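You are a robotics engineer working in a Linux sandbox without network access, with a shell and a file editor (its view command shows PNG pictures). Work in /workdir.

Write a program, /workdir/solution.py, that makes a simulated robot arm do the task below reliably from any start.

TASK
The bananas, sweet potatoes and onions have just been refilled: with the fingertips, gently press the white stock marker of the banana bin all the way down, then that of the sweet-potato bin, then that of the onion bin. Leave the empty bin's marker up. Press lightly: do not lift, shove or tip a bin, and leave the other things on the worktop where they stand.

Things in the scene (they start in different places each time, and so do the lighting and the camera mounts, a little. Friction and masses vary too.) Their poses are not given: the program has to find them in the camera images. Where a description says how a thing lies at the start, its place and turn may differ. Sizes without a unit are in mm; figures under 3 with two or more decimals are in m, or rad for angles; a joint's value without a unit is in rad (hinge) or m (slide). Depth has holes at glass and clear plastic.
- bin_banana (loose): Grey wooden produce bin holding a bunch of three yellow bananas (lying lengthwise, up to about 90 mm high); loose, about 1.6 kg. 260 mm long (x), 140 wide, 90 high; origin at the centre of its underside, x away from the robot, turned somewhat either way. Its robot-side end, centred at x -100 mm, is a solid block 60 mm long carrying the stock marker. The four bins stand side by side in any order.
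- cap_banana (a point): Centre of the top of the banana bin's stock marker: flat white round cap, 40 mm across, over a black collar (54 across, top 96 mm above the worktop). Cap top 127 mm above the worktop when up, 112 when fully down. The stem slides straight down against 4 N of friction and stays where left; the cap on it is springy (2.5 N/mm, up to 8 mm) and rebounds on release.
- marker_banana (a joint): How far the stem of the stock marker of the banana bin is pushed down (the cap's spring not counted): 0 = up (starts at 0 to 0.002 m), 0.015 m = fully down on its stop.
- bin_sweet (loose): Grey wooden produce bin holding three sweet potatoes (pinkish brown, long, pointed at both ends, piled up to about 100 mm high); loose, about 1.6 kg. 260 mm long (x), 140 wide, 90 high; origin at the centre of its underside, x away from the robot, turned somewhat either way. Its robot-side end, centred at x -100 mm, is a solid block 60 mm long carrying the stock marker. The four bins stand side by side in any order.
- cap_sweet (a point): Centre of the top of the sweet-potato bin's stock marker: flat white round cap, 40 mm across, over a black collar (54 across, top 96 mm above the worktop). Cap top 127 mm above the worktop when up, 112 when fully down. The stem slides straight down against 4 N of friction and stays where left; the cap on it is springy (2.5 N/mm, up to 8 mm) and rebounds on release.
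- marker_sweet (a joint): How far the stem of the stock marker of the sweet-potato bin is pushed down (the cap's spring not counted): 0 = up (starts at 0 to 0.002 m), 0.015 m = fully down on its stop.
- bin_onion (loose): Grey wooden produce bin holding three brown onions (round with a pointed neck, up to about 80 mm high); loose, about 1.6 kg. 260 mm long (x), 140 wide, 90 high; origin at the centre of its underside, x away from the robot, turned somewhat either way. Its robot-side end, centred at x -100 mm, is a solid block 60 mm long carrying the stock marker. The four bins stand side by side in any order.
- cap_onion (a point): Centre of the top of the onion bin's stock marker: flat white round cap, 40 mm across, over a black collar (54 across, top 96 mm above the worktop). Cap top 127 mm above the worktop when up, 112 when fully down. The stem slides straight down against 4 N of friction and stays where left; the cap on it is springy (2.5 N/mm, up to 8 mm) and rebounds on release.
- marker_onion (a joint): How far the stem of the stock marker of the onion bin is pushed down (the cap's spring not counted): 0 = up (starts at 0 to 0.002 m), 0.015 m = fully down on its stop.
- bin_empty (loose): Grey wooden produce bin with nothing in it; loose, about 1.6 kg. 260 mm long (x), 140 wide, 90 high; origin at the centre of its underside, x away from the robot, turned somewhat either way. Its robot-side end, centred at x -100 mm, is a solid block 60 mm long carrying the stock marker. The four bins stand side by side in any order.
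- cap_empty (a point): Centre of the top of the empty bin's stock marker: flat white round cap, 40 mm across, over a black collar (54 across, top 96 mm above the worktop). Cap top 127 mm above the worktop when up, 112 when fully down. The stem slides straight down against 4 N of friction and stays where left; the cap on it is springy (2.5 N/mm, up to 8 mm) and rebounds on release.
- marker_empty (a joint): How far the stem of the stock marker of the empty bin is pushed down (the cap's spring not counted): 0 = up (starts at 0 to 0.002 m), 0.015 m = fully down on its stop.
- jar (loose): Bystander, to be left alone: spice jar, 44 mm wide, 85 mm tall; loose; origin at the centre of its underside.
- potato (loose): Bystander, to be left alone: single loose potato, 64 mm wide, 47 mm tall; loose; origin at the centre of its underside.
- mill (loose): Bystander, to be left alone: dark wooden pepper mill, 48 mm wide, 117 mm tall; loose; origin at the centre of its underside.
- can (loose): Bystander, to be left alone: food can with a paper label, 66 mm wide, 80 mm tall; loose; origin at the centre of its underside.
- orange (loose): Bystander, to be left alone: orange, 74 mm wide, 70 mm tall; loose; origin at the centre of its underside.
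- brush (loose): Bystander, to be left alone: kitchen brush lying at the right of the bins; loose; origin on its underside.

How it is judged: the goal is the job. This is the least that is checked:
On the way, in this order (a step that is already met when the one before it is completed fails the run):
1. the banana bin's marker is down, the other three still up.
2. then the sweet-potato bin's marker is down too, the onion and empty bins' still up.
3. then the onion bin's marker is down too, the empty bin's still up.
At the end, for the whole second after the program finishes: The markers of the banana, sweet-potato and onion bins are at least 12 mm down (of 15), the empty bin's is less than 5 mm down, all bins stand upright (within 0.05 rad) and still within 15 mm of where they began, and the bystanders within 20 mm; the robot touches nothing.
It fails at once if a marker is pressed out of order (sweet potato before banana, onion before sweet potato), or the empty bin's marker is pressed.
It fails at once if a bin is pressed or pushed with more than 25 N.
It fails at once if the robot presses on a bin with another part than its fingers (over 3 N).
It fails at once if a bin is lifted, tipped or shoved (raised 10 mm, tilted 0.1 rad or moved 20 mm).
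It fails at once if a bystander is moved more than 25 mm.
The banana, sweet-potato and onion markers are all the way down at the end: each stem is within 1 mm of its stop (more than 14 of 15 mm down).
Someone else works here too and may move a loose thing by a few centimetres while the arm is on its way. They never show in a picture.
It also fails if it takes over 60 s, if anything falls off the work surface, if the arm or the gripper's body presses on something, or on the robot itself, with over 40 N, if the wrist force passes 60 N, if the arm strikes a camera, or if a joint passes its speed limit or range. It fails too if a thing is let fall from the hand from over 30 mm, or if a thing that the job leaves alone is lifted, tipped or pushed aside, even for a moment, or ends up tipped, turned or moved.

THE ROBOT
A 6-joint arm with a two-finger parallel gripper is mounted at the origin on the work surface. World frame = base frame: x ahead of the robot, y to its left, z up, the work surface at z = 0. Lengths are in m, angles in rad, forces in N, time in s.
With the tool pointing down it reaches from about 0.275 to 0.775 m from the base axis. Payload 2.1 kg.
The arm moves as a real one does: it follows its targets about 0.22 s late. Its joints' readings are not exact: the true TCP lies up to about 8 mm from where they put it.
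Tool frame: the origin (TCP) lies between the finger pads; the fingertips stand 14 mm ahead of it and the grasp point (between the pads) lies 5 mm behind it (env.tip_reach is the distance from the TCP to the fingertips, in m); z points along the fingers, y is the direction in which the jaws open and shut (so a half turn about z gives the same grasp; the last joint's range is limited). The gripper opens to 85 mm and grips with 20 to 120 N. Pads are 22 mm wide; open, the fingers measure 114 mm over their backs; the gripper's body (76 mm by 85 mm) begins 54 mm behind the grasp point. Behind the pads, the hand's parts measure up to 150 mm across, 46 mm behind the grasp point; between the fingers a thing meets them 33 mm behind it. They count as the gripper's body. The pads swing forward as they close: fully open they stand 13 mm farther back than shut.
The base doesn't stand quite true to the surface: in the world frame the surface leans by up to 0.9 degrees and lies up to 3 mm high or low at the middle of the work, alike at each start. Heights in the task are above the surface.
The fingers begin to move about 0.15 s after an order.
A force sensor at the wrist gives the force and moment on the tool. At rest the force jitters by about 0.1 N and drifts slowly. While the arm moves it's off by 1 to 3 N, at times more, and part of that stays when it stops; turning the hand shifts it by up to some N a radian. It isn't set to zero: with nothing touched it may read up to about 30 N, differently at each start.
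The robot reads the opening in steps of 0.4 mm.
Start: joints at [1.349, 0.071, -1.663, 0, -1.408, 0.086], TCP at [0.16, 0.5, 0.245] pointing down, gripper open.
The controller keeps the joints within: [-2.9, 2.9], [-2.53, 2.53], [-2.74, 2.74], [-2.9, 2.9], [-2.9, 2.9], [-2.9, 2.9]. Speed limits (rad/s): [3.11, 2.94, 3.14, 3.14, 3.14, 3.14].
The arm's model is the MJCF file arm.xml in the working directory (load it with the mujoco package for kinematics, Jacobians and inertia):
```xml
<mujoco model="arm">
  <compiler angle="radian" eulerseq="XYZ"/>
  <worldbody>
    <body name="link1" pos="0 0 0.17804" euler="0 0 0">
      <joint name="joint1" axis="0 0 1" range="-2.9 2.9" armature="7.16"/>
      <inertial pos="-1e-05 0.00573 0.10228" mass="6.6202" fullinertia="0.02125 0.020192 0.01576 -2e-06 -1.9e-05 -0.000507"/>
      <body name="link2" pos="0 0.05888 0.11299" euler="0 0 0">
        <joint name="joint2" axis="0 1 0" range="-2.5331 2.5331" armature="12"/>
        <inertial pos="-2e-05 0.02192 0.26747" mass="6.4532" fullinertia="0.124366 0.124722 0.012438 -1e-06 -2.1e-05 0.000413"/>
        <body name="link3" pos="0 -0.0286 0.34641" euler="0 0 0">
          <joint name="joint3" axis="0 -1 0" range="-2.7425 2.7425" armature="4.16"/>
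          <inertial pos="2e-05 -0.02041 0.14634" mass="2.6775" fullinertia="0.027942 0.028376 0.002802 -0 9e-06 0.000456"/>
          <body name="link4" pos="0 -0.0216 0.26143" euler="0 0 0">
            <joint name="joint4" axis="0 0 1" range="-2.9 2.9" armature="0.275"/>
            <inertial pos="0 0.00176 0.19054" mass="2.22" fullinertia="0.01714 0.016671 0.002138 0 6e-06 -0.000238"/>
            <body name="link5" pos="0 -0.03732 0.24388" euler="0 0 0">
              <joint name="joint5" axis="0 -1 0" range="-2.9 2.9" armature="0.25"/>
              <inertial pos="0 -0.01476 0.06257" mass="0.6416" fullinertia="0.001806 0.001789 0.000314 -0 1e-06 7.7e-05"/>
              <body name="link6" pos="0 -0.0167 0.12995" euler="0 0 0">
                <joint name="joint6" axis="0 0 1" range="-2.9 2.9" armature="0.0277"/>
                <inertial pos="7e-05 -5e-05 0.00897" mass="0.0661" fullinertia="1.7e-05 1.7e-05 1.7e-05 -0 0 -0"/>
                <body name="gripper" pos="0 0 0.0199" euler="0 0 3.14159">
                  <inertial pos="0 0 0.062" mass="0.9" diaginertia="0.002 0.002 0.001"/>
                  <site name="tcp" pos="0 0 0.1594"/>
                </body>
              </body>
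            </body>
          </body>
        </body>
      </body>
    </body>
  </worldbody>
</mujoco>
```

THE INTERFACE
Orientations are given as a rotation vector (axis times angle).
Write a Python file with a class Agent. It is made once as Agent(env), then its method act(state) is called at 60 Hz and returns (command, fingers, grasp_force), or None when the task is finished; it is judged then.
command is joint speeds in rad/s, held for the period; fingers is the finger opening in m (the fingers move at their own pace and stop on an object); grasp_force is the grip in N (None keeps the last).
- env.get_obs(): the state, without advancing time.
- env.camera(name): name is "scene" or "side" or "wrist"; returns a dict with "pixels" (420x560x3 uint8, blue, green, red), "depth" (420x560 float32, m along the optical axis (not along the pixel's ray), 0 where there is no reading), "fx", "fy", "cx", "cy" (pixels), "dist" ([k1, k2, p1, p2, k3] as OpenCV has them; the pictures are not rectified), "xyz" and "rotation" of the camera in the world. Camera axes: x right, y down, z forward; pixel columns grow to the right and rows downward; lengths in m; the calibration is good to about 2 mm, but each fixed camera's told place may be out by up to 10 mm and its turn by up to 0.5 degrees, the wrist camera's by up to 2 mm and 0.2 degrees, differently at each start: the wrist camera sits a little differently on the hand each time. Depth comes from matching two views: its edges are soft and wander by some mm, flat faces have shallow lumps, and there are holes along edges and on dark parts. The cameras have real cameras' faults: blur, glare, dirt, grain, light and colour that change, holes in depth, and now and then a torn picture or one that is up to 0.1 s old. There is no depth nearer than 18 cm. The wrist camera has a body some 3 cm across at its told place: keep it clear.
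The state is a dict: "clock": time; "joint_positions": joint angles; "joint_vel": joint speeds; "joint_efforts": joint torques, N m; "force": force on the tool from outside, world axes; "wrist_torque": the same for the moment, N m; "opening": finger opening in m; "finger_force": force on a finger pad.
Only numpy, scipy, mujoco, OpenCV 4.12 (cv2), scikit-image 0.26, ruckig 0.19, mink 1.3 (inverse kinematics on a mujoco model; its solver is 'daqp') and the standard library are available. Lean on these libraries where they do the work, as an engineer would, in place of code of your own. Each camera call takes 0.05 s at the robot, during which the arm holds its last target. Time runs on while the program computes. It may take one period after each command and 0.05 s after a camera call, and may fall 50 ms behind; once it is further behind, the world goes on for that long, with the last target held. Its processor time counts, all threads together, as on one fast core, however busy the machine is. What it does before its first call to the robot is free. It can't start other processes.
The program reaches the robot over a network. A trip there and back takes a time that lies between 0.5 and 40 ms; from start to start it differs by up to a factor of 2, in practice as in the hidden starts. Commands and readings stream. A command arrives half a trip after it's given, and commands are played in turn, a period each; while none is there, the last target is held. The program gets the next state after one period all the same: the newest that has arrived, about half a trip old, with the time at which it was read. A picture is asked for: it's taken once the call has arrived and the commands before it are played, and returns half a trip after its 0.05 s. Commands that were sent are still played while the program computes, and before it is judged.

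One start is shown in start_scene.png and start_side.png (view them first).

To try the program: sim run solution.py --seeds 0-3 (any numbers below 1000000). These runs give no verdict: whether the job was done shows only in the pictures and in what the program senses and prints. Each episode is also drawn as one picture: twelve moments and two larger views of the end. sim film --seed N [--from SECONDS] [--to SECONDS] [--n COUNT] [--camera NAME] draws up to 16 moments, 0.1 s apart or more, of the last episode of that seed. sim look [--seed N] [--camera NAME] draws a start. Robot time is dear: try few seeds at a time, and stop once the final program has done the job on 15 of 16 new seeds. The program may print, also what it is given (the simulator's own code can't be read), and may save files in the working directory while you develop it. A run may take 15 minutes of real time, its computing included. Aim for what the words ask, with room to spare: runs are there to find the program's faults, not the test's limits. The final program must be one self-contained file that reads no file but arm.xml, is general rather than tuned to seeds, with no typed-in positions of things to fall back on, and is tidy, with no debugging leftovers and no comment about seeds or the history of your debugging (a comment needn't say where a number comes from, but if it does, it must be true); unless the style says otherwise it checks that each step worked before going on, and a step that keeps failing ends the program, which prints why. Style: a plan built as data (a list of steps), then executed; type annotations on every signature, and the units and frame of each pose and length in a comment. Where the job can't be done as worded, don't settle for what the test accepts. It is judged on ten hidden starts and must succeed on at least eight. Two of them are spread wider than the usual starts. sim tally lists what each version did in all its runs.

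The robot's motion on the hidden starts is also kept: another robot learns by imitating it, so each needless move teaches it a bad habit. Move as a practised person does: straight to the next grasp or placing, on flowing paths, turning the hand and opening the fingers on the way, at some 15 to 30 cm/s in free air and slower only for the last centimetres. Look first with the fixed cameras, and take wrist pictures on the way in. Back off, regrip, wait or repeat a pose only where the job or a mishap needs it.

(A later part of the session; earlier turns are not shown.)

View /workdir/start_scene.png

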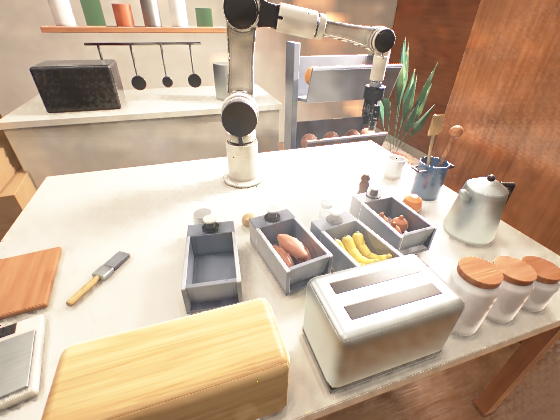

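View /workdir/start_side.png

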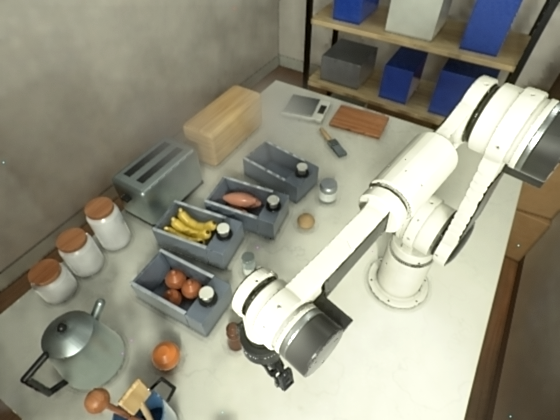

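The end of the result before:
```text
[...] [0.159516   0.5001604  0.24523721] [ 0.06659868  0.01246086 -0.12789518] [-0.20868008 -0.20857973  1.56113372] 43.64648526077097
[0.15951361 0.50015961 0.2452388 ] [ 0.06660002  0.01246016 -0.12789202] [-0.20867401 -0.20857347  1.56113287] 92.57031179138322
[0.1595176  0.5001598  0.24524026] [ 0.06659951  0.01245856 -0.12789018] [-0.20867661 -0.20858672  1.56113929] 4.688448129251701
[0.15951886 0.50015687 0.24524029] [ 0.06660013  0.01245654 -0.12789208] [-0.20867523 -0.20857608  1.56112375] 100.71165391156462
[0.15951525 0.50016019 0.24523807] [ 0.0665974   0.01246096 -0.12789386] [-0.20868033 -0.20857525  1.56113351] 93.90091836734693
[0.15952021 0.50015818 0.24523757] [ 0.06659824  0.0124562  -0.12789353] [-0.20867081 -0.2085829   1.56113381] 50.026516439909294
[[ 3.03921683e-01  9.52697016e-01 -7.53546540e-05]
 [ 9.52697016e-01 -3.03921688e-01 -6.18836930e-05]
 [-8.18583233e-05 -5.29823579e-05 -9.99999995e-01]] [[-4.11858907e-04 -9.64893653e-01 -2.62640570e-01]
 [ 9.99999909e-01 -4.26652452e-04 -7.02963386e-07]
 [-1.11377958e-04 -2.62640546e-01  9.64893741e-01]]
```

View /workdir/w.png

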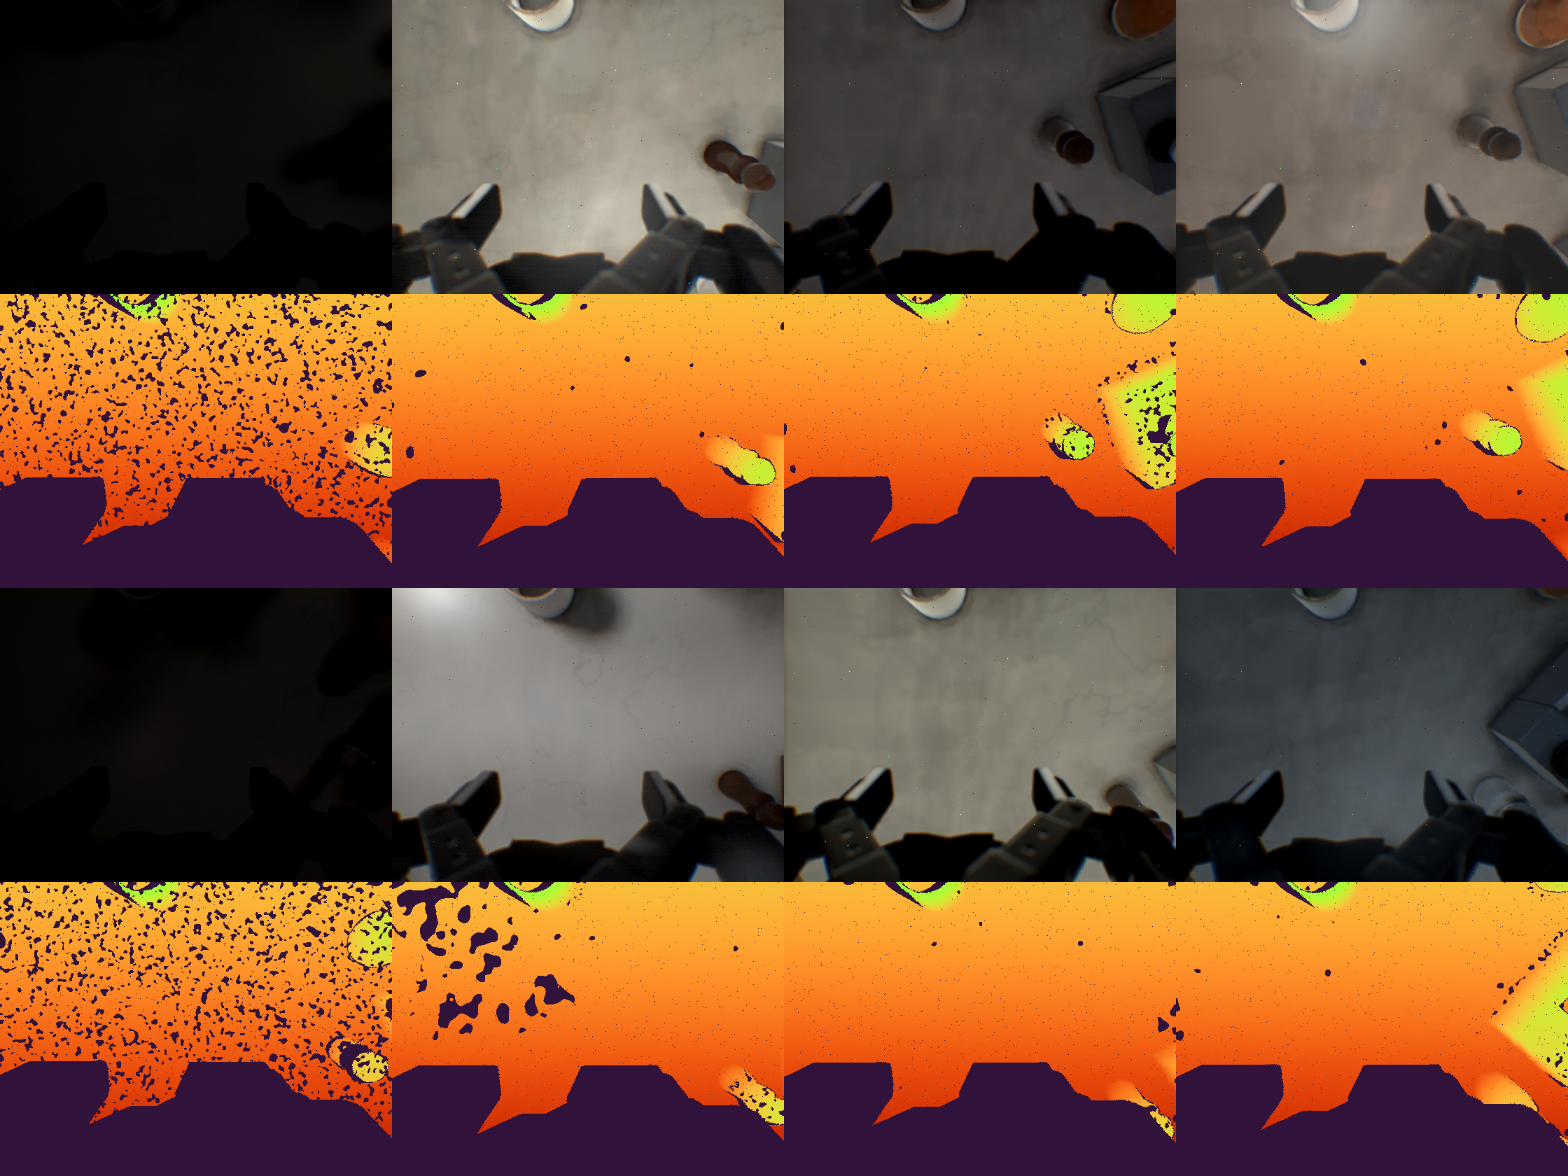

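```bash
cd /workdir; cat > per.py <<'E'
from __future__ import annotations
import numpy as np, cv2
from dataclasses import dataclass
from scipy import ndimage
from scipy.spatial.transform import Rotation
CELL=0.005
AREA=np.array([[0.15,-0.65],[0.85,0.65]])
YAWS=np.radians(np.arange(-50,51,5))
_r={}
def rays(c):
    key=(c['fx'],c['fy'])
    if key not in _r:
        h,w=c['depth'].shape
        K=np.array([[c['fx'],0,c['cx']],[0,c['fy'],c['cy']],[0,0,1]])
        uv=np.stack(np.meshgrid(np.arange(w),np.arange(h)),-1).reshape(-1,1,2).astype(np.float32)
        n=cv2.undistortPoints(uv,K,c['dist']).reshape(h,w,2)
        _r[key]=np.dstack([n,np.ones((h,w),np.float32)])
    return _r[key]
def cloud(c):
    ok=c['depth']>0
    P=(rays(c)[ok]*c['depth'][ok,None])@Rotation.from_rotvec(c['rotation']).as_matrix().T+c['xyz']
    k=np.all((P[:,:2]>AREA[0])&(P[:,:2]<AREA[1]),1)&(P[:,2]>-.06)&(P[:,2]<.2)
    return P[k],c['pixels'][ok][k].astype(np.float32)
def plane(P):
    p=P[::5]; p=p[abs(p[:,2])<.04]
    A=np.c_[p[:,:2],np.ones(len(p))]; co=np.array([0,0,np.median(p[:,2])])
    for tol in(.02,.01,.006,.004):
        k=abs(A@co-p[:,2])<tol
        co=np.linalg.lstsq(A[k],p[k,2],rcond=None)[0]
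    return co
def local(xy,o,yaw):
    c,s=np.cos(yaw),np.sin(yaw)
    return (xy-o)@np.array([[c,-s],[s,c]])
N=50
def tmpl(yaw):
    g=np.arange(-N,N+1)*CELL
    u,v=np.moveaxis(local(np.stack(np.meshgrid(g,g,indexing='ij'),-1),0,yaw),-1,0)
    v=abs(v); r=np.hypot(u,v)
    out=np.maximum(abs(u-.1)-.13,v-.07)
    inside=out<0.002
    hollow=(u>.035)&(u<.215)&(v<.055)
    top=inside&~hollow&(r>.022)
    ring=(out>.008)&(out<.025)
    rim=1.*top-.7*ring-.25*hollow
    cap=3.*(r<.022)-1.*(inside&(r>.032))
    low=-1.5*(inside&(u<.025)&(out<-.005))
    return np.dstack([rim,cap,low]).astype(np.float32)
T=[tmpl(y) for y in YAWS]
def layers(P,h):
    shape=np.round((AREA[1]-AREA[0])/CELL).astype(int)+1
    ij=np.round((P[:,:2]-AREA[0])/CELL).astype(int)
    L=np.zeros((*shape,3),np.float32)
    for k,(a,b) in enumerate(((.072,.102),(.108,.14),(-.02,.04))):
        m=(h>a)&(h<b); L[ij[m,0],ij[m,1],k]=1
    return L
def scores(L):
    Lp=cv2.copyMakeBorder(L,N,N,N,N,cv2.BORDER_CONSTANT,value=0)
    return np.stack([cv2.matchTemplate(Lp,t,cv2.TM_CCORR) for t in T])
def survey(cams):
    V=[]
    for c in cams:
        P,col=cloud(c); co=plane(P); h=P[:,2]-P[:,:2]@co[:2]-co[2]
        V.append((P,col,h,co,scores(layers(P,h))))
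    tot=sum(ndimage.maximum_filter(v[4],(3,5,5)) for v in V)
    gx,gy=np.meshgrid(np.arange(tot.shape[1]),np.arange(tot.shape[2]),indexing='ij')
    G=np.stack([gx,gy],-1)*CELL+AREA[0]
    out=[]
    for n in range(5):
        a,i,j=np.unravel_index(tot.argmax(),tot.shape); sc=tot.max()
        per=[]
        for v in V:
            sl=(slice(max(a-1,0),a+2),slice(max(i-2,0),i+3),slice(max(j-2,0),j+3))
            w=v[4][sl]; idx=np.array(np.unravel_index(w.argmax(),w.shape))+[s.start for s in sl]
            per.append((G[idx[1],idx[2]],YAWS[idx[0]],w.max()))
        out.append((sc,per))
        l=local(G,G[i,j],YAWS[a])
        tot[:,(abs(l[...,1])<.115)&(l[...,0]>-.22)&(l[...,0]<.25)]=-1e3
    return V,out
E
cat > t1.py <<'E'
from per import *
import pickle,glob,time
cv2.setNumThreads(1)
ims=[]
for f in sorted(glob.glob('data/p*.pkl')):
    d=pickle.load(open(f,'rb')); t=time.process_time()
    cams=[d['scene'],d['side']]
    V,out=survey(cams); print(f[5:9],round(time.process_time()-t,3),[v[3].round(4) for v in V])
    for sc,per in sorted(out[:4],key=lambda o:-o[1][0][0][1])+out[4:]:
        s=f'  {sc:5.0f}'
        for (xy,yaw,w),(P,col,h,co,_) in zip(per,V):
            l=local(P[:,:2],xy,yaw)
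            ins=(l[:,0]>.045)&(l[:,0]<.205)&(abs(l[:,1])<.05)&(h<.115)
            white=np.median(col[abs(h)<.005],0)
            c=col[ins]/white+1e-3; ch=c/c.sum(1,keepdims=True)
            warm=(ch[:,2]-ch[:,0]>.08)
            s+=f' | {xy.round(3)} {np.degrees(yaw):4.0f} {w:4.0f} n{ins.sum():4d} warm {warm.mean():.2f}'
            if warm.sum()>10:
                m=np.median(c[warm],0); b,g,r=m
                s+=f' hue {(g-b)/(r-b):.2f} sat {1-b/r:.2f} h90 {np.percentile(h[ins][warm],90)*1e3:3.0f}'
            else: s+=' '*26
        print(s)
E
python t1.py 2>&1 | grep -v -i warn
```

```text
  s+=f' | {xy.round(3)} {np.degrees(yaw):4.0f} {w:4.0f} n{ins.sum():4d} warm {warm.mean():.2f}'
  ret = ret.dtype.type(ret / rcount)
p000 1.119 [array([ 0.0116,  0.0024, -0.0085]), array([ 0.0058, -0.0046, -0.0061])]
   1082 | [0.535 0.37 ]  -25  484 n 358 warm 0.00                           | [0.525 0.36 ]  -20  598 n1060 warm 0.00                          
   1036 | [0.525 0.145]  -10  478 n 860 warm 0.91 hue 0.27 sat 0.42 h90  91 | [0.52  0.145]  -10  558 n 727 warm 0.72 hue 0.26 sat 0.39 h90  89
   1086 | [ 0.535 -0.055]  -10  585 n1096 warm 0.85 hue 0.32 sat 0.55 h90  64 | [ 0.53  -0.055]  -10  501 n 592 warm 0.69 hue 0.32 sat 0.52 h90  63
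   1068 | [ 0.42  -0.325]  -15  621 n1265 warm 0.99 hue 0.75 sat 0.61 h90  73 | [ 0.41  -0.325]  -15  447 n 471 warm 0.96 hue 0.74 sat 0.53 h90  73
     93 | [0.75 0.28]  -15   69 n   1 warm 0.00                           | [0.75  0.275]  -20   24 n 421 warm 0.00                          
p001 1.044 [array([0.0039, 0.0035, 0.0098]), array([ 0.0018,  0.0001, -0.0107])]
   1031 | [0.44  0.305]  -20  519 n 540 warm 0.78 hue 0.15 sat 0.32 h90  66 | [0.435 0.31 ]  -20  512 n1056 warm 0.68 hue 0.27 sat 0.57 h90  65
   1043 | [0.41 0.1 ]  -25  506 n 546 warm 0.00                           | [0.41  0.105]  -25  536 n 711 warm 0.00                          
   1027 | [ 0.505 -0.175]  -10  582 n1495 warm 0.97 hue 0.74 sat 0.52 h90  73 | [ 0.505 -0.175]  -10  444 n 592 warm 0.96 hue 0.74 sat 0.55 h90  73
    923 | [ 0.41 -0.36]   -5  549 n1046 warm 0.89 hue 0.20 sat 0.34 h90  92 | [ 0.41  -0.355]   -5  374 n 417 warm 0.76 hue 0.15 sat 0.33 h90  91
     70 | [ 0.735 -0.21 ]   10   78 n   0 warm nan                           | [ 0.735 -0.21 ]   10   -8 n 404 warm 0.83 hue 0.43 sat 0.41 h90 102
p002 1.031 [array([ 0.0116, -0.0047, -0.0131]), array([ 0.0115, -0.0116,  0.0012])]
    978 | [0.39 0.42]    5  446 n 230 warm 0.85 hue 0.28 sat 0.50 h90  70 | [0.395 0.42 ]    5  532 n1237 warm 0.78 hue 0.38 sat 0.76 h90  66
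   1180 | [0.445 0.08 ]    0  577 n 703 warm 0.95 hue 0.28 sat 0.42 h90  91 | [0.45  0.075]    0  603 n 657 warm 0.92 hue 0.26 sat 0.44 h90  90
   1053 | [ 0.405 -0.175]    0  544 n 964 warm 0.99 hue 0.74 sat 0.59 h90  73 | [ 0.405 -0.175]    0  509 n 583 warm 0.98 hue 0.76 sat 0.61 h90  73
    980 | [ 0.36  -0.385]  -10  553 n 520 warm 0.00                           | [ 0.36  -0.385]  -10  426 n 212 warm 0.00                          
     86 | [0.44  0.175]   10   21 n 536 warm 0.00                           | [0.44  0.175]   10   66 n1253 warm 0.00                          
p003 1.05 [array([ 0.0105,  0.0059, -0.0084]), array([ 0.0162,  0.0001, -0.0128])]
   1116 | [0.43  0.425]   10  476 n 257 warm 0.80 hue 0.35 sat 0.50 h90  70 | [0.45 0.43]   10  641 n1280 warm 0.72 hue 0.30 sat 0.58 h90  66
   1016 | [0.465 0.135]   15  491 n 685 warm 0.84 hue 0.30 sat 0.39 h90  94 | [0.485 0.13 ]   20  525 n 752 warm 0.64 hue 0.29 sat 0.34 h90  90
   1031 | [ 0.435 -0.13 ]    0  566 n1008 warm 0.99 hue 0.80 sat 0.57 h90  72 | [ 0.455 -0.13 ]    0  465 n 599 warm 0.96 hue 0.83 sat 0.54 h90  72
   1053 | [ 0.505 -0.325]  -10  654 n 997 warm 0.00                           | [ 0.525 -0.32 ]  -10  399 n 210 warm 0.00                          
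     69 | [0.445 0.23 ]    5   51 n 661 warm 0.10 hue 0.29 sat 0.38 h90  75 | [0.46 0.23]   10   19 n1547 warm 0.01 hue 0.20 sat 0.35 h90  73
p004 0.999 [array([ 0.0058, -0.0053, -0.0024]), array([ 0.0129,  0.0009, -0.0055])]
   1138 | [0.48  0.355]   15  504 n 605 warm 0.96 hue 0.78 sat 0.56 h90  75 | [0.485 0.36 ]   15  634 n1224 warm 0.97 hue 0.82 sat 0.53 h90  71
   1217 | [0.47  0.065]    0  615 n 555 warm 0.01                           | [0.475 0.07 ]    0  602 n 565 warm 0.00                          
   1009 | [ 0.475 -0.17 ]    0  569 n1072 warm 0.93 hue 0.24 sat 0.42 h90  93 | [ 0.475 -0.16 ]    0  439 n 476 warm 0.72 hue 0.19 sat 0.31 h90  86
   1017 | [ 0.43 -0.37]  -10  612 n1078 warm 0.90 hue 0.34 sat 0.61 h90  65 | [ 0.435 -0.36 ]  -10  405 n 413 warm 0.69 hue 0.27 sat 0.45 h90  62
     49 | [0.72  0.345]   50   24 n 170 warm 0.01                           | [0.72  0.365]   50   25 n1321 warm 0.00                          
p005 1.031 [array([ 0.0133, -0.0013, -0.0042]), array([ 0.0165, -0.0038, -0.002 ])]
   1232 | [0.48 0.25]    0  574 n 520 warm 0.79 hue 0.20 sat 0.33 h90  68 | [0.485 0.255]    0  658 n 904 warm 0.74 hue 0.34 sat 0.63 h90  64
   1112 | [0.48 0.08]   -5  564 n1000 warm 0.97 hue 0.72 sat 0.48 h90  72 | [0.48  0.085]   -5  548 n 843 warm 0.97 hue 0.79 sat 0.67 h90  72
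   1030 | [ 0.55 -0.12]    0  534 n1288 warm 0.92 hue 0.25 sat 0.39 h90  91 | [ 0.55  -0.115]    0  496 n 512 warm 0.79 hue 0.26 sat 0.47 h90  90
   1075 | [ 0.495 -0.31 ]  -10  650 n1090 warm 0.00                           | [ 0.49  -0.305]  -10  425 n 169 warm 0.00                          
     95 | [ 0.795 -0.14 ]   50   15 n 588 warm 0.00                           | [ 0.815 -0.145]   50   80 n  71 warm 0.08                          
p006 1.071 [array([ 0.0053, -0.0015,  0.0048]), array([ 0.0061,  0.0012, -0.0133])]
   1148 | [0.47 0.27]   20  493 n 386 warm 0.69 hue 0.27 sat 0.45 h90  70 | [0.475 0.27 ]   20  654 n1002 warm 0.76 hue 0.31 sat 0.47 h90  65
   1028 | [0.52 0.1 ]   15  492 n 759 warm 0.87 hue 0.21 sat 0.38 h90  92 | [0.525 0.1  ]   15  536 n 763 warm 0.81 hue 0.23 sat 0.52 h90  91
   1095 | [ 0.515 -0.145]    0  607 n1064 warm 0.00                           | [ 0.525 -0.145]    0  488 n 392 warm 0.00                          
   1047 | [ 0.435 -0.35 ]  -15  617 n1284 warm 0.98 hue 0.74 sat 0.49 h90  74 | [ 0.44  -0.345]  -15  429 n 467 warm 0.95 hue 0.74 sat 0.62 h90  70
    142 | [0.42 0.37]   25   90 n 289 warm 0.79 hue 0.36 sat 0.54 h90  68 | [0.42  0.355]   30   52 n1653 warm 0.11 hue 0.41 sat 0.62 h90  67
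p007 1.107 [array([ 0.0052, -0.0002, -0.0033]), array([ 0.0103, -0.0019, -0.0071])]
    742 | [0.4   0.375]   35  434 n  56 warm 0.00                           | [0.405 0.375]   35  308 n1044 warm 0.00                          
   1111 | [0.485 0.195]   10  520 n 766 warm 0.95 hue 0.74 sat 0.43 h90  75 | [0.495 0.19 ]   15  592 n 975 warm 0.96 hue 0.75 sat 0.57 h90  73
   1061 | [ 0.505 -0.08 ]   15  582 n1055 warm 0.86 hue 0.24 sat 0.39 h90  93 | [ 0.515 -0.085]   15  479 n 527 warm 0.71 hue 0.27 sat 0.37 h90  89
   1072 | [ 0.49 -0.32]  -25  634 n1296 warm 0.88 hue 0.26 sat 0.56 h90  66 | [ 0.505 -0.315]  -25  438 n 339 warm 0.73 hue 0.32 sat 0.49 h90  68
     80 | [0.72  0.235]  -10   70 n   0 warm nan                           | [0.72  0.235]   -5   11 n 714 warm 0.00
```

```bash
cd /workdir; cat > solution.py <<'E'
"""Press the stock markers of the banana, sweet-potato and onion bins, in that order.

The fixed cameras find the bins and tell them apart by their contents. The wrist camera finds
each cap again on the way in, and the shut fingertips press it until the force sensor feels the
stem's stop.

Units are m, rad, s and N. Poses are in the world (base) frame unless a comment says otherwise.
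"Height" is measured from the worktop. The "cap frame" of a bin has its origin under the cap's
centre, x along the bin towards its contents, and z up.
"""
from __future__ import annotations

from collections import deque
from dataclasses import dataclass
from typing import Any, Generator

import cv2
import mink
import mujoco
import numpy as np
import ruckig
from scipy import fft
from scipy.optimize import linear_sum_assignment
from scipy.spatial.transform import Rotation

Array = np.ndarray
Picture = dict[str, Any]
State = dict[str, Any]
Motion = Generator[Array, None, None]  # yields joint speeds (rad/s), once a control period


@dataclass(frozen=True)
class Step:
    action: str  # "survey", "press" or "withdraw"
    produce: str = ""  # the bin that a press is for


PLAN = [
    Step("survey"),
    Step("press", "banana"),
    Step("press", "sweet potato"),
    Step("press", "onion"),
    Step("withdraw"),
]
TRIES = 3  # of each step
PERIOD = 1 / 60  # s

# The bins: lengths in m, in the cap frame.
BIN_ENDS = (-0.030, 0.230)  # x of the outer faces
BLOCK_END = 0.030  # x of the solid block's inner face
BIN_HALF_WIDTH = 0.070
BIN_WALL = 0.015  # as thick as it looks in the depth pictures
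CAP_RADIUS = 0.020
CAP_UP = 0.127  # height of the cap's top
CAP_DOWN = 0.112
CAP_SPRING = 2500.0  # N/m

# Perception.
WORK_AREA = np.array([[0.15, -0.65], [0.85, 0.65]])  # m, world x, y: low and high corner
CELL = 0.005  # m, side of a map cell
BANDS = ((0.072, 0.102), (0.106, 0.140), (-0.020, 0.040))  # m, heights of rim, cap and floor
YAWS = np.radians(np.arange(-60, 61, 5))  # rad about world z, the bin headings tried
MIN_SURVEY_SCORE = 350.0  # template score of a bin, summed over the fixed cameras
MIN_WRIST_SCORE = 120.0
SEARCH = 0.080  # m, how far from its expected place the wrist camera looks for a cap
PICTURE_AGE = 0.1  # s, the most that a picture may lag its told pose
# Share of warm-coloured points, their hue (0 red, 1 yellow) and the pile's height (m).
LOOKS = {
    "banana": (0.95, 0.76, 0.073),
    "sweet potato": (0.85, 0.25, 0.091),
    "onion": (0.78, 0.30, 0.066),
    "empty": (0.0, np.nan, np.nan),
}
LOOK_SPREAD = np.array([0.15, 0.10, 0.006])

# Motion. A gap is the distance of the fingertips above a cap's top, in m.
TRAVEL_SPEED = 0.28  # m/s
TURN_SPEED = 1.2  # rad/s
RISE_SPEED = 0.22  # m/s
PRESS_SPEED = 0.025  # m/s
VIEW_GAP = 0.090
CLEAR_GAP = 0.015
SLOW_GAP = 0.010
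PRESS_FORCE = 10.0  # N


class StepFailed(Exception):
    """A step's check did not hold; the message says why."""


@dataclass
class Bin:
    cap: Array  # m, world: centre of the cap's top
    yaw: float  # rad about world z: the cap frame's x axis


@dataclass
class Cloud:
    points: Array  # m, world, one row a point
    colours: Array  # blue, green, red
    heights: Array  # m above the worktop
    worktop: Array  # world plane z = a x + b y + c, as (a, b, c); c in m


def to_cap_frame(xy: Array, origin: Array, yaw: float) -> Array:
    """World x, y (m) in the cap frame at world `origin` (m) with heading `yaw` (rad)."""
    c, s = np.cos(yaw), np.sin(yaw)
    return (xy - origin) @ np.array([[c, -s], [s, c]])


class BinMatcher:
    """Scores every cap place and heading in a map by correlation with a bin's plan view."""

    def __init__(self, size: Array) -> None:
        """`size` is the map's extent in world x and y (m)."""
        self.shape = tuple(np.round(size / CELL).astype(int) + 1)
        self.padded = tuple(fft.next_fast_len(n + 54, real=True) for n in self.shape)
        axes = [np.fft.fftfreq(n, 1 / n) * CELL for n in self.padded]
        offsets = np.stack(np.meshgrid(*axes, indexing="ij"), -1)
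        self.spectra = np.stack([fft.rfft2(self.template(offsets, a)).conj() for a in YAWS])

    @staticmethod
    def template(offsets: Array, yaw: float) -> Array:
        """The weight of a point in each height band, at world `offsets` (m) from the cap."""
        x, y = np.moveaxis(to_cap_frame(offsets, np.zeros(2), yaw), -1, 0)
        radius = np.hypot(x, y)
        outside = np.maximum.reduce([BIN_ENDS[0] - x, x - BIN_ENDS[1], abs(y) - BIN_HALF_WIDTH])
        body = outside < CELL / 2
        hollow = (x > BLOCK_END + CELL) & (outside < -BIN_WALL)
        cap = radius < CAP_RADIUS + CELL / 2
        around = (outside > 0.008) & (outside < 0.025)
        return np.stack([
            1.0 * (body & ~hollow & ~cap) - 0.7 * around - 0.25 * hollow,
            3.0 * cap - 1.0 * (body & (radius > CAP_RADIUS + 0.012)),
            -1.5 * ((outside < -CELL) & (x < BLOCK_END - CELL)),
        ]).astype(np.float32)

    def scores(self, cloud: Cloud, corner: Array, yaws: Array | slice = slice(None)) -> Array:
        """Scores by heading, x cell and y cell; `corner` is the world x, y (m) of cell 0, 0."""
        cells = np.round((cloud.points[:, :2] - corner) / CELL).astype(int)
        on_map = np.all((cells >= 0) & (cells < self.shape), axis=1)
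        layers = np.zeros((len(BANDS), *self.padded), np.float32)
        for layer, (low, high) in zip(layers, BANDS):
            layer[tuple(cells[on_map & (cloud.heights > low) & (cloud.heights < high)].T)] = 1
        product = (self.spectra[yaws] * fft.rfft2(layers)).sum(axis=1)
        return fft.irfft2(product, self.padded)[:, : self.shape[0], : self.shape[1]]


class Vision:
    """Finds the bins and their caps in the cameras' pictures."""

    WINDOW = np.array([[-0.14, -0.20], [0.22, 0.20]])  # m, world x, y about a cap: wrist map

    def __init__(self) -> None:
        self.wide = BinMatcher(WORK_AREA[1] - WORK_AREA[0])
        self.near = BinMatcher(self.WINDOW[1] - self.WINDOW[0])
        self.rays: dict[tuple[float, int], Array] = {}

    def pixel_rays(self, picture: Picture, stride: int) -> Array:
        """Each `stride`-th pixel's ray in the camera frame, scaled to unit depth."""
        key = (picture["fx"], stride)
        if key not in self.rays:
            rows, cols = picture["depth"].shape
            grid = np.dstack(np.meshgrid(np.arange(0, cols, stride), np.arange(0, rows, stride)))
            matrix = np.array([[picture["fx"], 0, picture["cx"]],
                               [0, picture["fy"], picture["cy"]], [0, 0, 1]])
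            flat = cv2.undistortPoints(grid.reshape(-1, 1, 2).astype(np.float32), matrix,
                                       np.asarray(picture["dist"]))
            self.rays[key] = np.dstack([flat.reshape(grid.shape), np.ones(grid.shape[:2])])
        return self.rays[key]

    def cloud(self, picture: Picture, area: Array, stride: int) -> Cloud | None:
        """The points over `area` (m, world x, y corners); None if no worktop is seen there."""
        depth = picture["depth"][::stride, ::stride].ravel()
        turn = Rotation.from_rotvec(picture["rotation"]).as_matrix()
        rays = self.pixel_rays(picture, stride).reshape(-1, 3)
        points = (rays * depth[:, None]) @ turn.T + picture["xyz"]
        x, y, z = points.T
        keep = ((depth > 0) & (x > area[0, 0]) & (x < area[1, 0]) & (y > area[0, 1])
                & (y < area[1, 1]) & (z > -0.05) & (z < 0.2))
        points = points[keep]
        low = points[points[:, 2] < 0.045][::4]
        if len(low) < 100:
            return None
        design = np.column_stack([low[:, :2], np.ones(len(low))])
        worktop = np.array([0.0, 0.0, np.median(low[:, 2])])
        for tolerance in (0.020, 0.010, 0.006, 0.004):  # m
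            flat = abs(design @ worktop - low[:, 2]) < tolerance
            worktop = np.linalg.lstsq(design[flat], low[flat, 2], rcond=None)[0]
        colours = picture["pixels"][::stride, ::stride].reshape(-1, 3)[keep]
        return Cloud(points, colours, points[:, 2] - points[:, :2] @ worktop[:2] - worktop[2],
                     worktop)

    def survey(self, pictures: list[Picture]) -> dict[str, Bin]:
        """All four bins by their contents, from the fixed cameras' pictures."""
        clouds = [c for c in (self.cloud(p, WORK_AREA, 1) for p in pictures) if c is not None]
        if not clouds:
            raise StepFailed("the fixed cameras do not see the worktop")
        scores = [self.wide.scores(cloud, WORK_AREA[0]) for cloud in clouds]
        # The cameras disagree a little, so each one's best within `slack` cells counts.
        slack = 3
        kernel = np.ones((2 * slack + 1, 2 * slack + 1), np.uint8)
        total = sum(np.stack([cv2.dilate(plane, kernel) for plane in s]) for s in scores)
        places = np.moveaxis(np.indices(self.wide.shape), 0, -1) * CELL + WORK_AREA[0]
        bins, looks = [], []
        for _ in LOOKS:
            if total.max() < MIN_SURVEY_SCORE:
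                raise StepFailed(f"only {len(bins)} of the {len(LOOKS)} bins are seen")
            a, i, j = np.unravel_index(total.argmax(), total.shape)
            nearby = np.all(abs(places - places[i, j]) < (slack + 0.5) * CELL, axis=-1)
            caps, weights, seen = [], [], []
            for cloud, score in zip(clouds, scores):
                xy = places[nearby][score[a][nearby].argmax()]
                caps.append([*xy, cloud.worktop @ [*xy, 1] + CAP_UP])
                weights.append(max(score[a][nearby].max(), 1.0))
                seen.append(self.contents(cloud, xy, YAWS[a]))
            bins.append(Bin(np.average(caps, axis=0, weights=weights), YAWS[a]))
            looks.append(self.describe(np.vstack(seen)))
            x, y = np.moveaxis(to_cap_frame(places, places[i, j], YAWS[a]), -1, 0)
            total[:, (abs(x) < BIN_ENDS[1]) & (abs(y) < 1.6 * BIN_HALF_WIDTH)] = 0
        return self.name_bins(bins, np.array(looks))

    @staticmethod
    def contents(cloud: Cloud, cap: Array, yaw: float) -> Array:
        """Blue, green, red (worktop = 1) and height (m) of the points inside a bin.

        `cap` (m, x and y) and `yaw` (rad) are the bin's pose in the world.
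        """
        x, y = to_cap_frame(cloud.points[:, :2], cap, yaw).T
        inside = ((x > BLOCK_END + BIN_WALL) & (x < BIN_ENDS[1] - BIN_WALL - 2 * CELL)
                  & (abs(y) < BIN_HALF_WIDTH - BIN_WALL - CELL) & (cloud.heights < CAP_DOWN))
        white = np.median(cloud.colours[abs(cloud.heights) < 0.005][::10], axis=0)
        return np.column_stack([(cloud.colours[inside] + 1.0) / (white + 1.0),
                                cloud.heights[inside]])

    @staticmethod
    def describe(contents: Array) -> tuple[float, float, float]:
        """The measures listed in LOOKS, for one bin's contents; nan where there is none."""
        if len(contents) < 30:
            return np.nan, np.nan, np.nan
        warm = contents[:, 2] - contents[:, 0] > 0.08 * contents[:, :3].sum(axis=1)
        if warm.mean() < 0.25:
            return warm.mean(), np.nan, np.nan
        blue, green, red = np.median(contents[warm, :3], axis=0)
        return warm.mean(), (green - blue) / (red - blue), np.percentile(contents[warm, 3], 90)

    @staticmethod
    def name_bins(bins: list[Bin], looks: Array) -> dict[str, Bin]:
        """Gives each bin a different name, and refuses if swapping two would fit about as well."""
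        misfit = (looks[None] - np.array(list(LOOKS.values()))[:, None]) / LOOK_SPREAD
        cost = np.nansum(misfit**2, axis=-1)
        _, order = linear_sum_assignment(cost)
        cost = cost[:, order]
        swap = cost + cost.T - np.diag(cost)[:, None] - np.diag(cost)
        if swap[np.triu_indices(len(bins), 1)].min() < 6:
            raise StepFailed("the bins' contents cannot be told apart")
        return {name: bins[k] for name, k in zip(LOOKS, order)}

    def find_cap(self, picture: Picture, expected: Bin) -> Bin | None:
        """The bin near `expected` as a wrist picture shows it; None if its cap is not seen."""
        area = expected.cap[:2] + self.WINDOW
        cloud = self.cloud(picture, area, 3)
        if cloud is None:
            return None
        yaws = np.flatnonzero(abs(YAWS - expected.yaw) < np.radians(16))
        scores = self.near.scores(cloud, area[0], yaws)
        places = np.moveaxis(np.indices(self.near.shape), 0, -1) * CELL + area[0]
        scores[:, np.linalg.norm(places - expected.cap[:2], axis=-1) > SEARCH] = 0
        a, i, j = np.unravel_index(scores.argmax(), scores.shape)
        if scores[a, i, j] < MIN_WRIST_SCORE:
            return None
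        radius = np.linalg.norm(cloud.points[:, :2] - places[i, j], axis=1)
        top = cloud.points[(radius < CAP_RADIUS + 0.010) & (cloud.heights > BANDS[1][0])]
        if len(top) < 40:
            return None
        z = np.median(top[:, 2])
        top = top[abs(top[:, 2] - z) < 0.005]
        centre, seen_radius = cv2.minEnclosingCircle(top[:, :2].astype(np.float32) * 1000)
        if abs(seen_radius / 1000 - CAP_RADIUS) > 0.006:
            return None
        return Bin(np.array([centre[0] / 1000, centre[1] / 1000, z]), YAWS[yaws[a]])


class Profile:
    """A jerk-limited motion of some axes, whose goal may change on the way."""

    def __init__(self, start: Array, acceleration: list[float], jerk: list[float]) -> None:
        self.generator = ruckig.Ruckig(len(start), PERIOD)
        self.input = ruckig.InputParameter(len(start))
        self.output = ruckig.OutputParameter(len(start))
        self.input.current_position = list(start)
        self.input.max_acceleration = acceleration
        self.input.max_jerk = jerk
        self.input.synchronization = ruckig.Synchronization.Phase
        self.aim(start, [1.0] * len(start))

    @property
    def position(self) -> Array:
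        return np.array(self.input.current_position)

    def aim(self, goal: Array | list[float], speed: list[float], final_speed: float = 0.0) -> None:
        self.input.target_position = list(goal)
        self.input.target_velocity = [final_speed] * len(speed)
        self.input.max_velocity = speed
        self.time_left = np.inf  # s

    def advance(self) -> None:
        self.generator.update(self.input, self.output)
        self.output.pass_to_input(self.input)
        self.time_left = max(self.output.trajectory.duration - self.output.time, 0.0)


class Arm:
    """Leads the fingertips, pointing down, along a level and an upright profile."""

    def __init__(self, tip_reach: float) -> None:
        model = mujoco.MjModel.from_xml_path("arm.xml")
        self.tip_reach = tip_reach  # m, tool z: from the TCP to the fingertips
        self.target = mink.Configuration(model)
        self.measured = mink.Configuration(model)
        self.task = mink.FrameTask("tcp", "site", position_cost=1.0, orientation_cost=0.5)
        self.limits = [mink.ConfigurationLimit(model),
                       mink.VelocityLimit(model, {model.joint(k).name: 2.2 for k in range(6)})]

    def start(self, state: State) -> None:
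        """Starts both profiles at the present pose."""
        self.sense(state)
        self.target.update(state["joint_positions"])
        turn = self.target.get_transform_frame_to_world("tcp", "site").rotation().as_matrix()
        yaw = np.arctan2(turn[1, 0], turn[0, 0])
        # World x, y (m) and the heading of tool x (rad); world z (m).
        self.level = Profile(np.array([*self.tip[:2], yaw]), [0.9, 0.9, 4.0], [6.0, 6.0, 25.0])
        self.upright = Profile(self.tip[2:], [1.0], [8.0])

    def sense(self, state: State) -> None:
        """Updates the fingertips' measured place (m, world) and velocity (m/s, world)."""
        self.measured.update(state["joint_positions"])
        pose = self.measured.get_transform_frame_to_world("tcp", "site")
        self.tip = pose.apply(np.array([0.0, 0.0, self.tip_reach]))
        twist = self.measured.get_frame_jacobian("tcp", "site") @ state["joint_vel"]
        self.velocity = pose.rotation().apply(twist[:3])

    def head_for(self, xy: Array, yaw: float) -> None:
        """Aims the fingertips straight at world `xy` (m) with the hand's heading `yaw` (rad)."""
        way = abs(xy - self.level.position[:2])
        share = np.maximum(way / max(np.linalg.norm(way), 1e-6), 0.3)
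        self.level.aim([*xy, yaw], [*(TRAVEL_SPEED * share), TURN_SPEED])

    def advance(self) -> Array:
        """The joint speeds (rad/s) that follow the profiles for one period."""
        self.level.advance()
        self.upright.advance()
        x, y, yaw = self.level.position
        down = mink.SO3.from_z_radians(yaw) @ mink.SO3.from_x_radians(np.pi)
        tcp = np.array([x, y, self.upright.position[0] + self.tip_reach])
        self.task.set_target(mink.SE3.from_rotation_and_translation(down, tcp))
        speeds = mink.solve_ik(self.target, [self.task], PERIOD, "daqp", 1e-8, limits=self.limits)
        self.target.integrate_inplace(speeds, PERIOD)
        return speeds


class Agent:
    """Executes PLAN."""

    def __init__(self, env: Any) -> None:
        cv2.setNumThreads(1)
        self.env = env
        self.vision = Vision()
        self.arm = Arm(env.tip_reach)
        self.bins: dict[str, Bin] = {}
        self.heading = 0.0  # rad about world z: tool x while pressing
        self.forces: deque[Array] = deque(maxlen=4)  # N, world: the latest readings
        self.program = self.execute(PLAN)

    def act(self, state: State) -> tuple[Array, float, float] | None:
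        self.state = state
        self.arm.sense(state)
        self.forces.append(np.array(state["force"]))
        speeds = next(self.program, None)
        return None if speeds is None else (speeds, 0.0, 20.0)

    def execute(self, plan: list[Step]) -> Motion:
        self.arm.start(self.state)
        actions = {"survey": self.survey, "press": self.press, "withdraw": self.withdraw}
        for step in plan:
            for attempt in range(1, TRIES + 1):
                try:
                    yield from actions[step.action](step)
                    break
                except StepFailed as failure:
                    print(f"{step.action} {step.produce}, try {attempt} of {TRIES}: {failure}")
            else:
                print(f"Giving up: '{step.action} {step.produce}' keeps failing.")
                return

    def survey(self, step: Step) -> Motion:
        yield self.arm.advance()
        self.bins = self.vision.survey([self.env.camera(name) for name in ("scene", "side")])
        self.heading = float(np.mean([b.yaw for b in self.bins.values()]))

    def press(self, step: Step) -> Motion:
        yield from self.approach(self.bins[step.produce])
        yield from self.push(self.bins[step.produce])

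    def look(self, target: Bin) -> bool:
        found = self.vision.find_cap(self.env.camera("wrist"), target)
        if found is not None:
            target.cap, target.yaw = found.cap, found.yaw
            self.arm.head_for(target.cap[:2], self.heading)
        return found is not None

    def approach(self, target: Bin) -> Motion:
        arm = self.arm
        arm.upright.aim([target.cap[2] + VIEW_GAP], [RISE_SPEED])
        while arm.upright.position[0] < target.cap[2] + 0.0:
            yield arm.advance()
        arm.head_for(target.cap[:2], self.heading)
        while arm.level.time_left > 0.2:
            yield arm.advance()
        self.look(target)
        yield arm.advance()
        while arm.level.time_left > 0.2:
            yield arm.advance()
        arm.upright.aim([target.cap[2] + SLOW_GAP], [RISE_SPEED], -PRESS_SPEED)
        while arm.tip[2] > target.cap[2] + VIEW_GAP - 0.005:
            yield arm.advance()
        self.look(target)
        while arm.upright.time_left > PERIOD:
            yield arm.advance()

    def push(self, target: Bin) -> Motion:
        arm = self.arm
        arm.upright.aim([target.cap[2] - 0.014], [PRESS_SPEED])
        while arm.tip[2] > target.cap[2] + 0.006:
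            yield arm.advance()
        zero = np.mean(self.forces, axis=0)
        while arm.upright.time_left > 0:
            yield arm.advance()
        for _ in range(90):
            force = np.mean(self.forces, axis=0) - zero
            arm.upright.aim([max(arm.tip[2] - (PRESS_FORCE - force[2]) / CAP_SPRING,
                                 target.cap[2] - 0.028)], [PRESS_SPEED])
            yield arm.advance()

    def withdraw(self, step: Step) -> Motion:
        arm = self.arm
        goal = arm.tip[2] + 0.06
        arm.upright.aim([goal], [RISE_SPEED])
        while arm.tip[2] < goal - 0.002:
            yield arm.advance()
E
cat > logtail.py <<'E'


import pickle as _pk, time as _t, os as _os
_Base = Agent
class _Env:
    def __init__(s, env, owner): s.e=env; s.o=owner; s.tip_reach=env.tip_reach
    def camera(s, n):
        p=s.e.camera(n); s.o.pics.append((n,s.o.state['clock'],s.o.arm.tip.copy(),s.o.arm.velocity.copy(),p)); return p
    def get_obs(s): return s.e.get_obs()
class Agent(_Base):
    def __init__(s, env):
        s.pics=[]; s.log=[]
        super().__init__(_Env(env,s))
    def act(s, st):
        t=_t.process_time()
        out=super().act(st)
        a=s.arm
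        s.log.append(dict(st,tip=a.tip.copy(),tgt=np.r_[a.level.position[:2],a.upright.position],cpu=_t.process_time()-t,cmd=None if out is None else out[0],caps={k:b.cap.copy() for k,b in s.bins.items()}))
        if out is None:
            _os.makedirs('logs',exist_ok=True)
            name=f'logs/r{_t.time_ns()}.pkl'
            _pk.dump((s.log,s.pics),open(name,'wb')); print(name)
        return out
E
cat > t2.py <<'E'
import pickle,glob,time,numpy as np,solution as S,cv2
cv2.setNumThreads(1)
v=S.Vision()
for f in sorted(glob.glob('data/p*.pkl')):
    d=pickle.load(open(f,'rb')); t=time.process_time()
    b=v.survey([d['scene'],d['side']]); print(round(time.process_time()-t,3),{k:(x.cap.round(3).tolist(),round(np.degrees(x.yaw))) for k,x in b.items()})
E
OMP_NUM_THREADS=1 python t2.py && cat solution.py logtail.py > dev.py && sim run dev.py --seeds 0-1
```

```text
0.16 {'banana': ([0.416, -0.325, 0.124], -15), 'sweet potato': ([0.522, 0.145, 0.124], -10), 'onion': ([0.533, -0.055, 0.124], -10), 'empty': ([0.527, 0.36, 0.124], -20)}
0.073 {'banana': ([0.505, -0.175, 0.129], -10), 'sweet potato': ([0.412, -0.358, 0.129], -5), 'onion': ([0.437, 0.308, 0.128], -20), 'empty': ([0.41, 0.1, 0.128], -25)}
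0.066 {'banana': ([0.405, -0.175, 0.127], 0), 'sweet potato': ([0.448, 0.085, 0.126], -5), 'onion': ([0.391, 0.42, 0.123], 5), 'empty': ([0.36, -0.385, 0.127], -10)}
0.069 {'banana': ([0.444, -0.133, 0.122], 0), 'sweet potato': ([0.476, 0.128, 0.123], 20), 'onion': ([0.442, 0.428, 0.123], 10), 'empty': ([0.513, -0.323, 0.122], -10)}
0.069 {'banana': ([0.48, 0.358, 0.127], 15), 'sweet potato': ([0.475, -0.156, 0.128], -5), 'onion': ([0.432, -0.366, 0.128], -10), 'empty': ([0.47, 0.067, 0.127], 0)}
0.072 {'banana': ([0.48, 0.082, 0.131], -5), 'sweet potato': ([0.55, -0.108, 0.132], -5), 'onion': ([0.483, 0.258, 0.131], -5), 'empty': ([0.49, -0.308, 0.132], -10)}
0.069 {'banana': ([0.434, -0.35, 0.127], -15), 'sweet potato': ([0.523, 0.1, 0.125], 15), 'onion': ([0.473, 0.27, 0.124], 20), 'empty': ([0.517, -0.145, 0.127], 0)}
0.071 {'banana': ([0.49, 0.195, 0.125], 10), 'sweet potato': ([0.509, -0.082, 0.126], 15), 'onion': ([0.496, -0.318, 0.126], -25), 'empty': ([0.402, 0.375, 0.125], 35)}
seed 0: ran (19.89 s, 0.13 s of it while the program computed)
  peaks (forces smoothed over 0.04 s; joint_speed as a share of its limit): {'wrist_N': 9.61, 'joint_speed': 0.24}
  printed:
    logs/r1799216525255315517.pkl
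seed 1: ran (19.63 s, 0.05 s of it while the program computed)
  peaks (forces smoothed over 0.04 s; joint_speed as a share of its limit): {'wrist_N': 9.36, 'joint_speed': 0.3}
  printed:
    logs/r1799216524897199759.pkl
seed 0 drawn, picture: /workdir/pics/film_10_0.png
seed 1 drawn, picture: /workdir/pics/film_10_1.png
2 run
```

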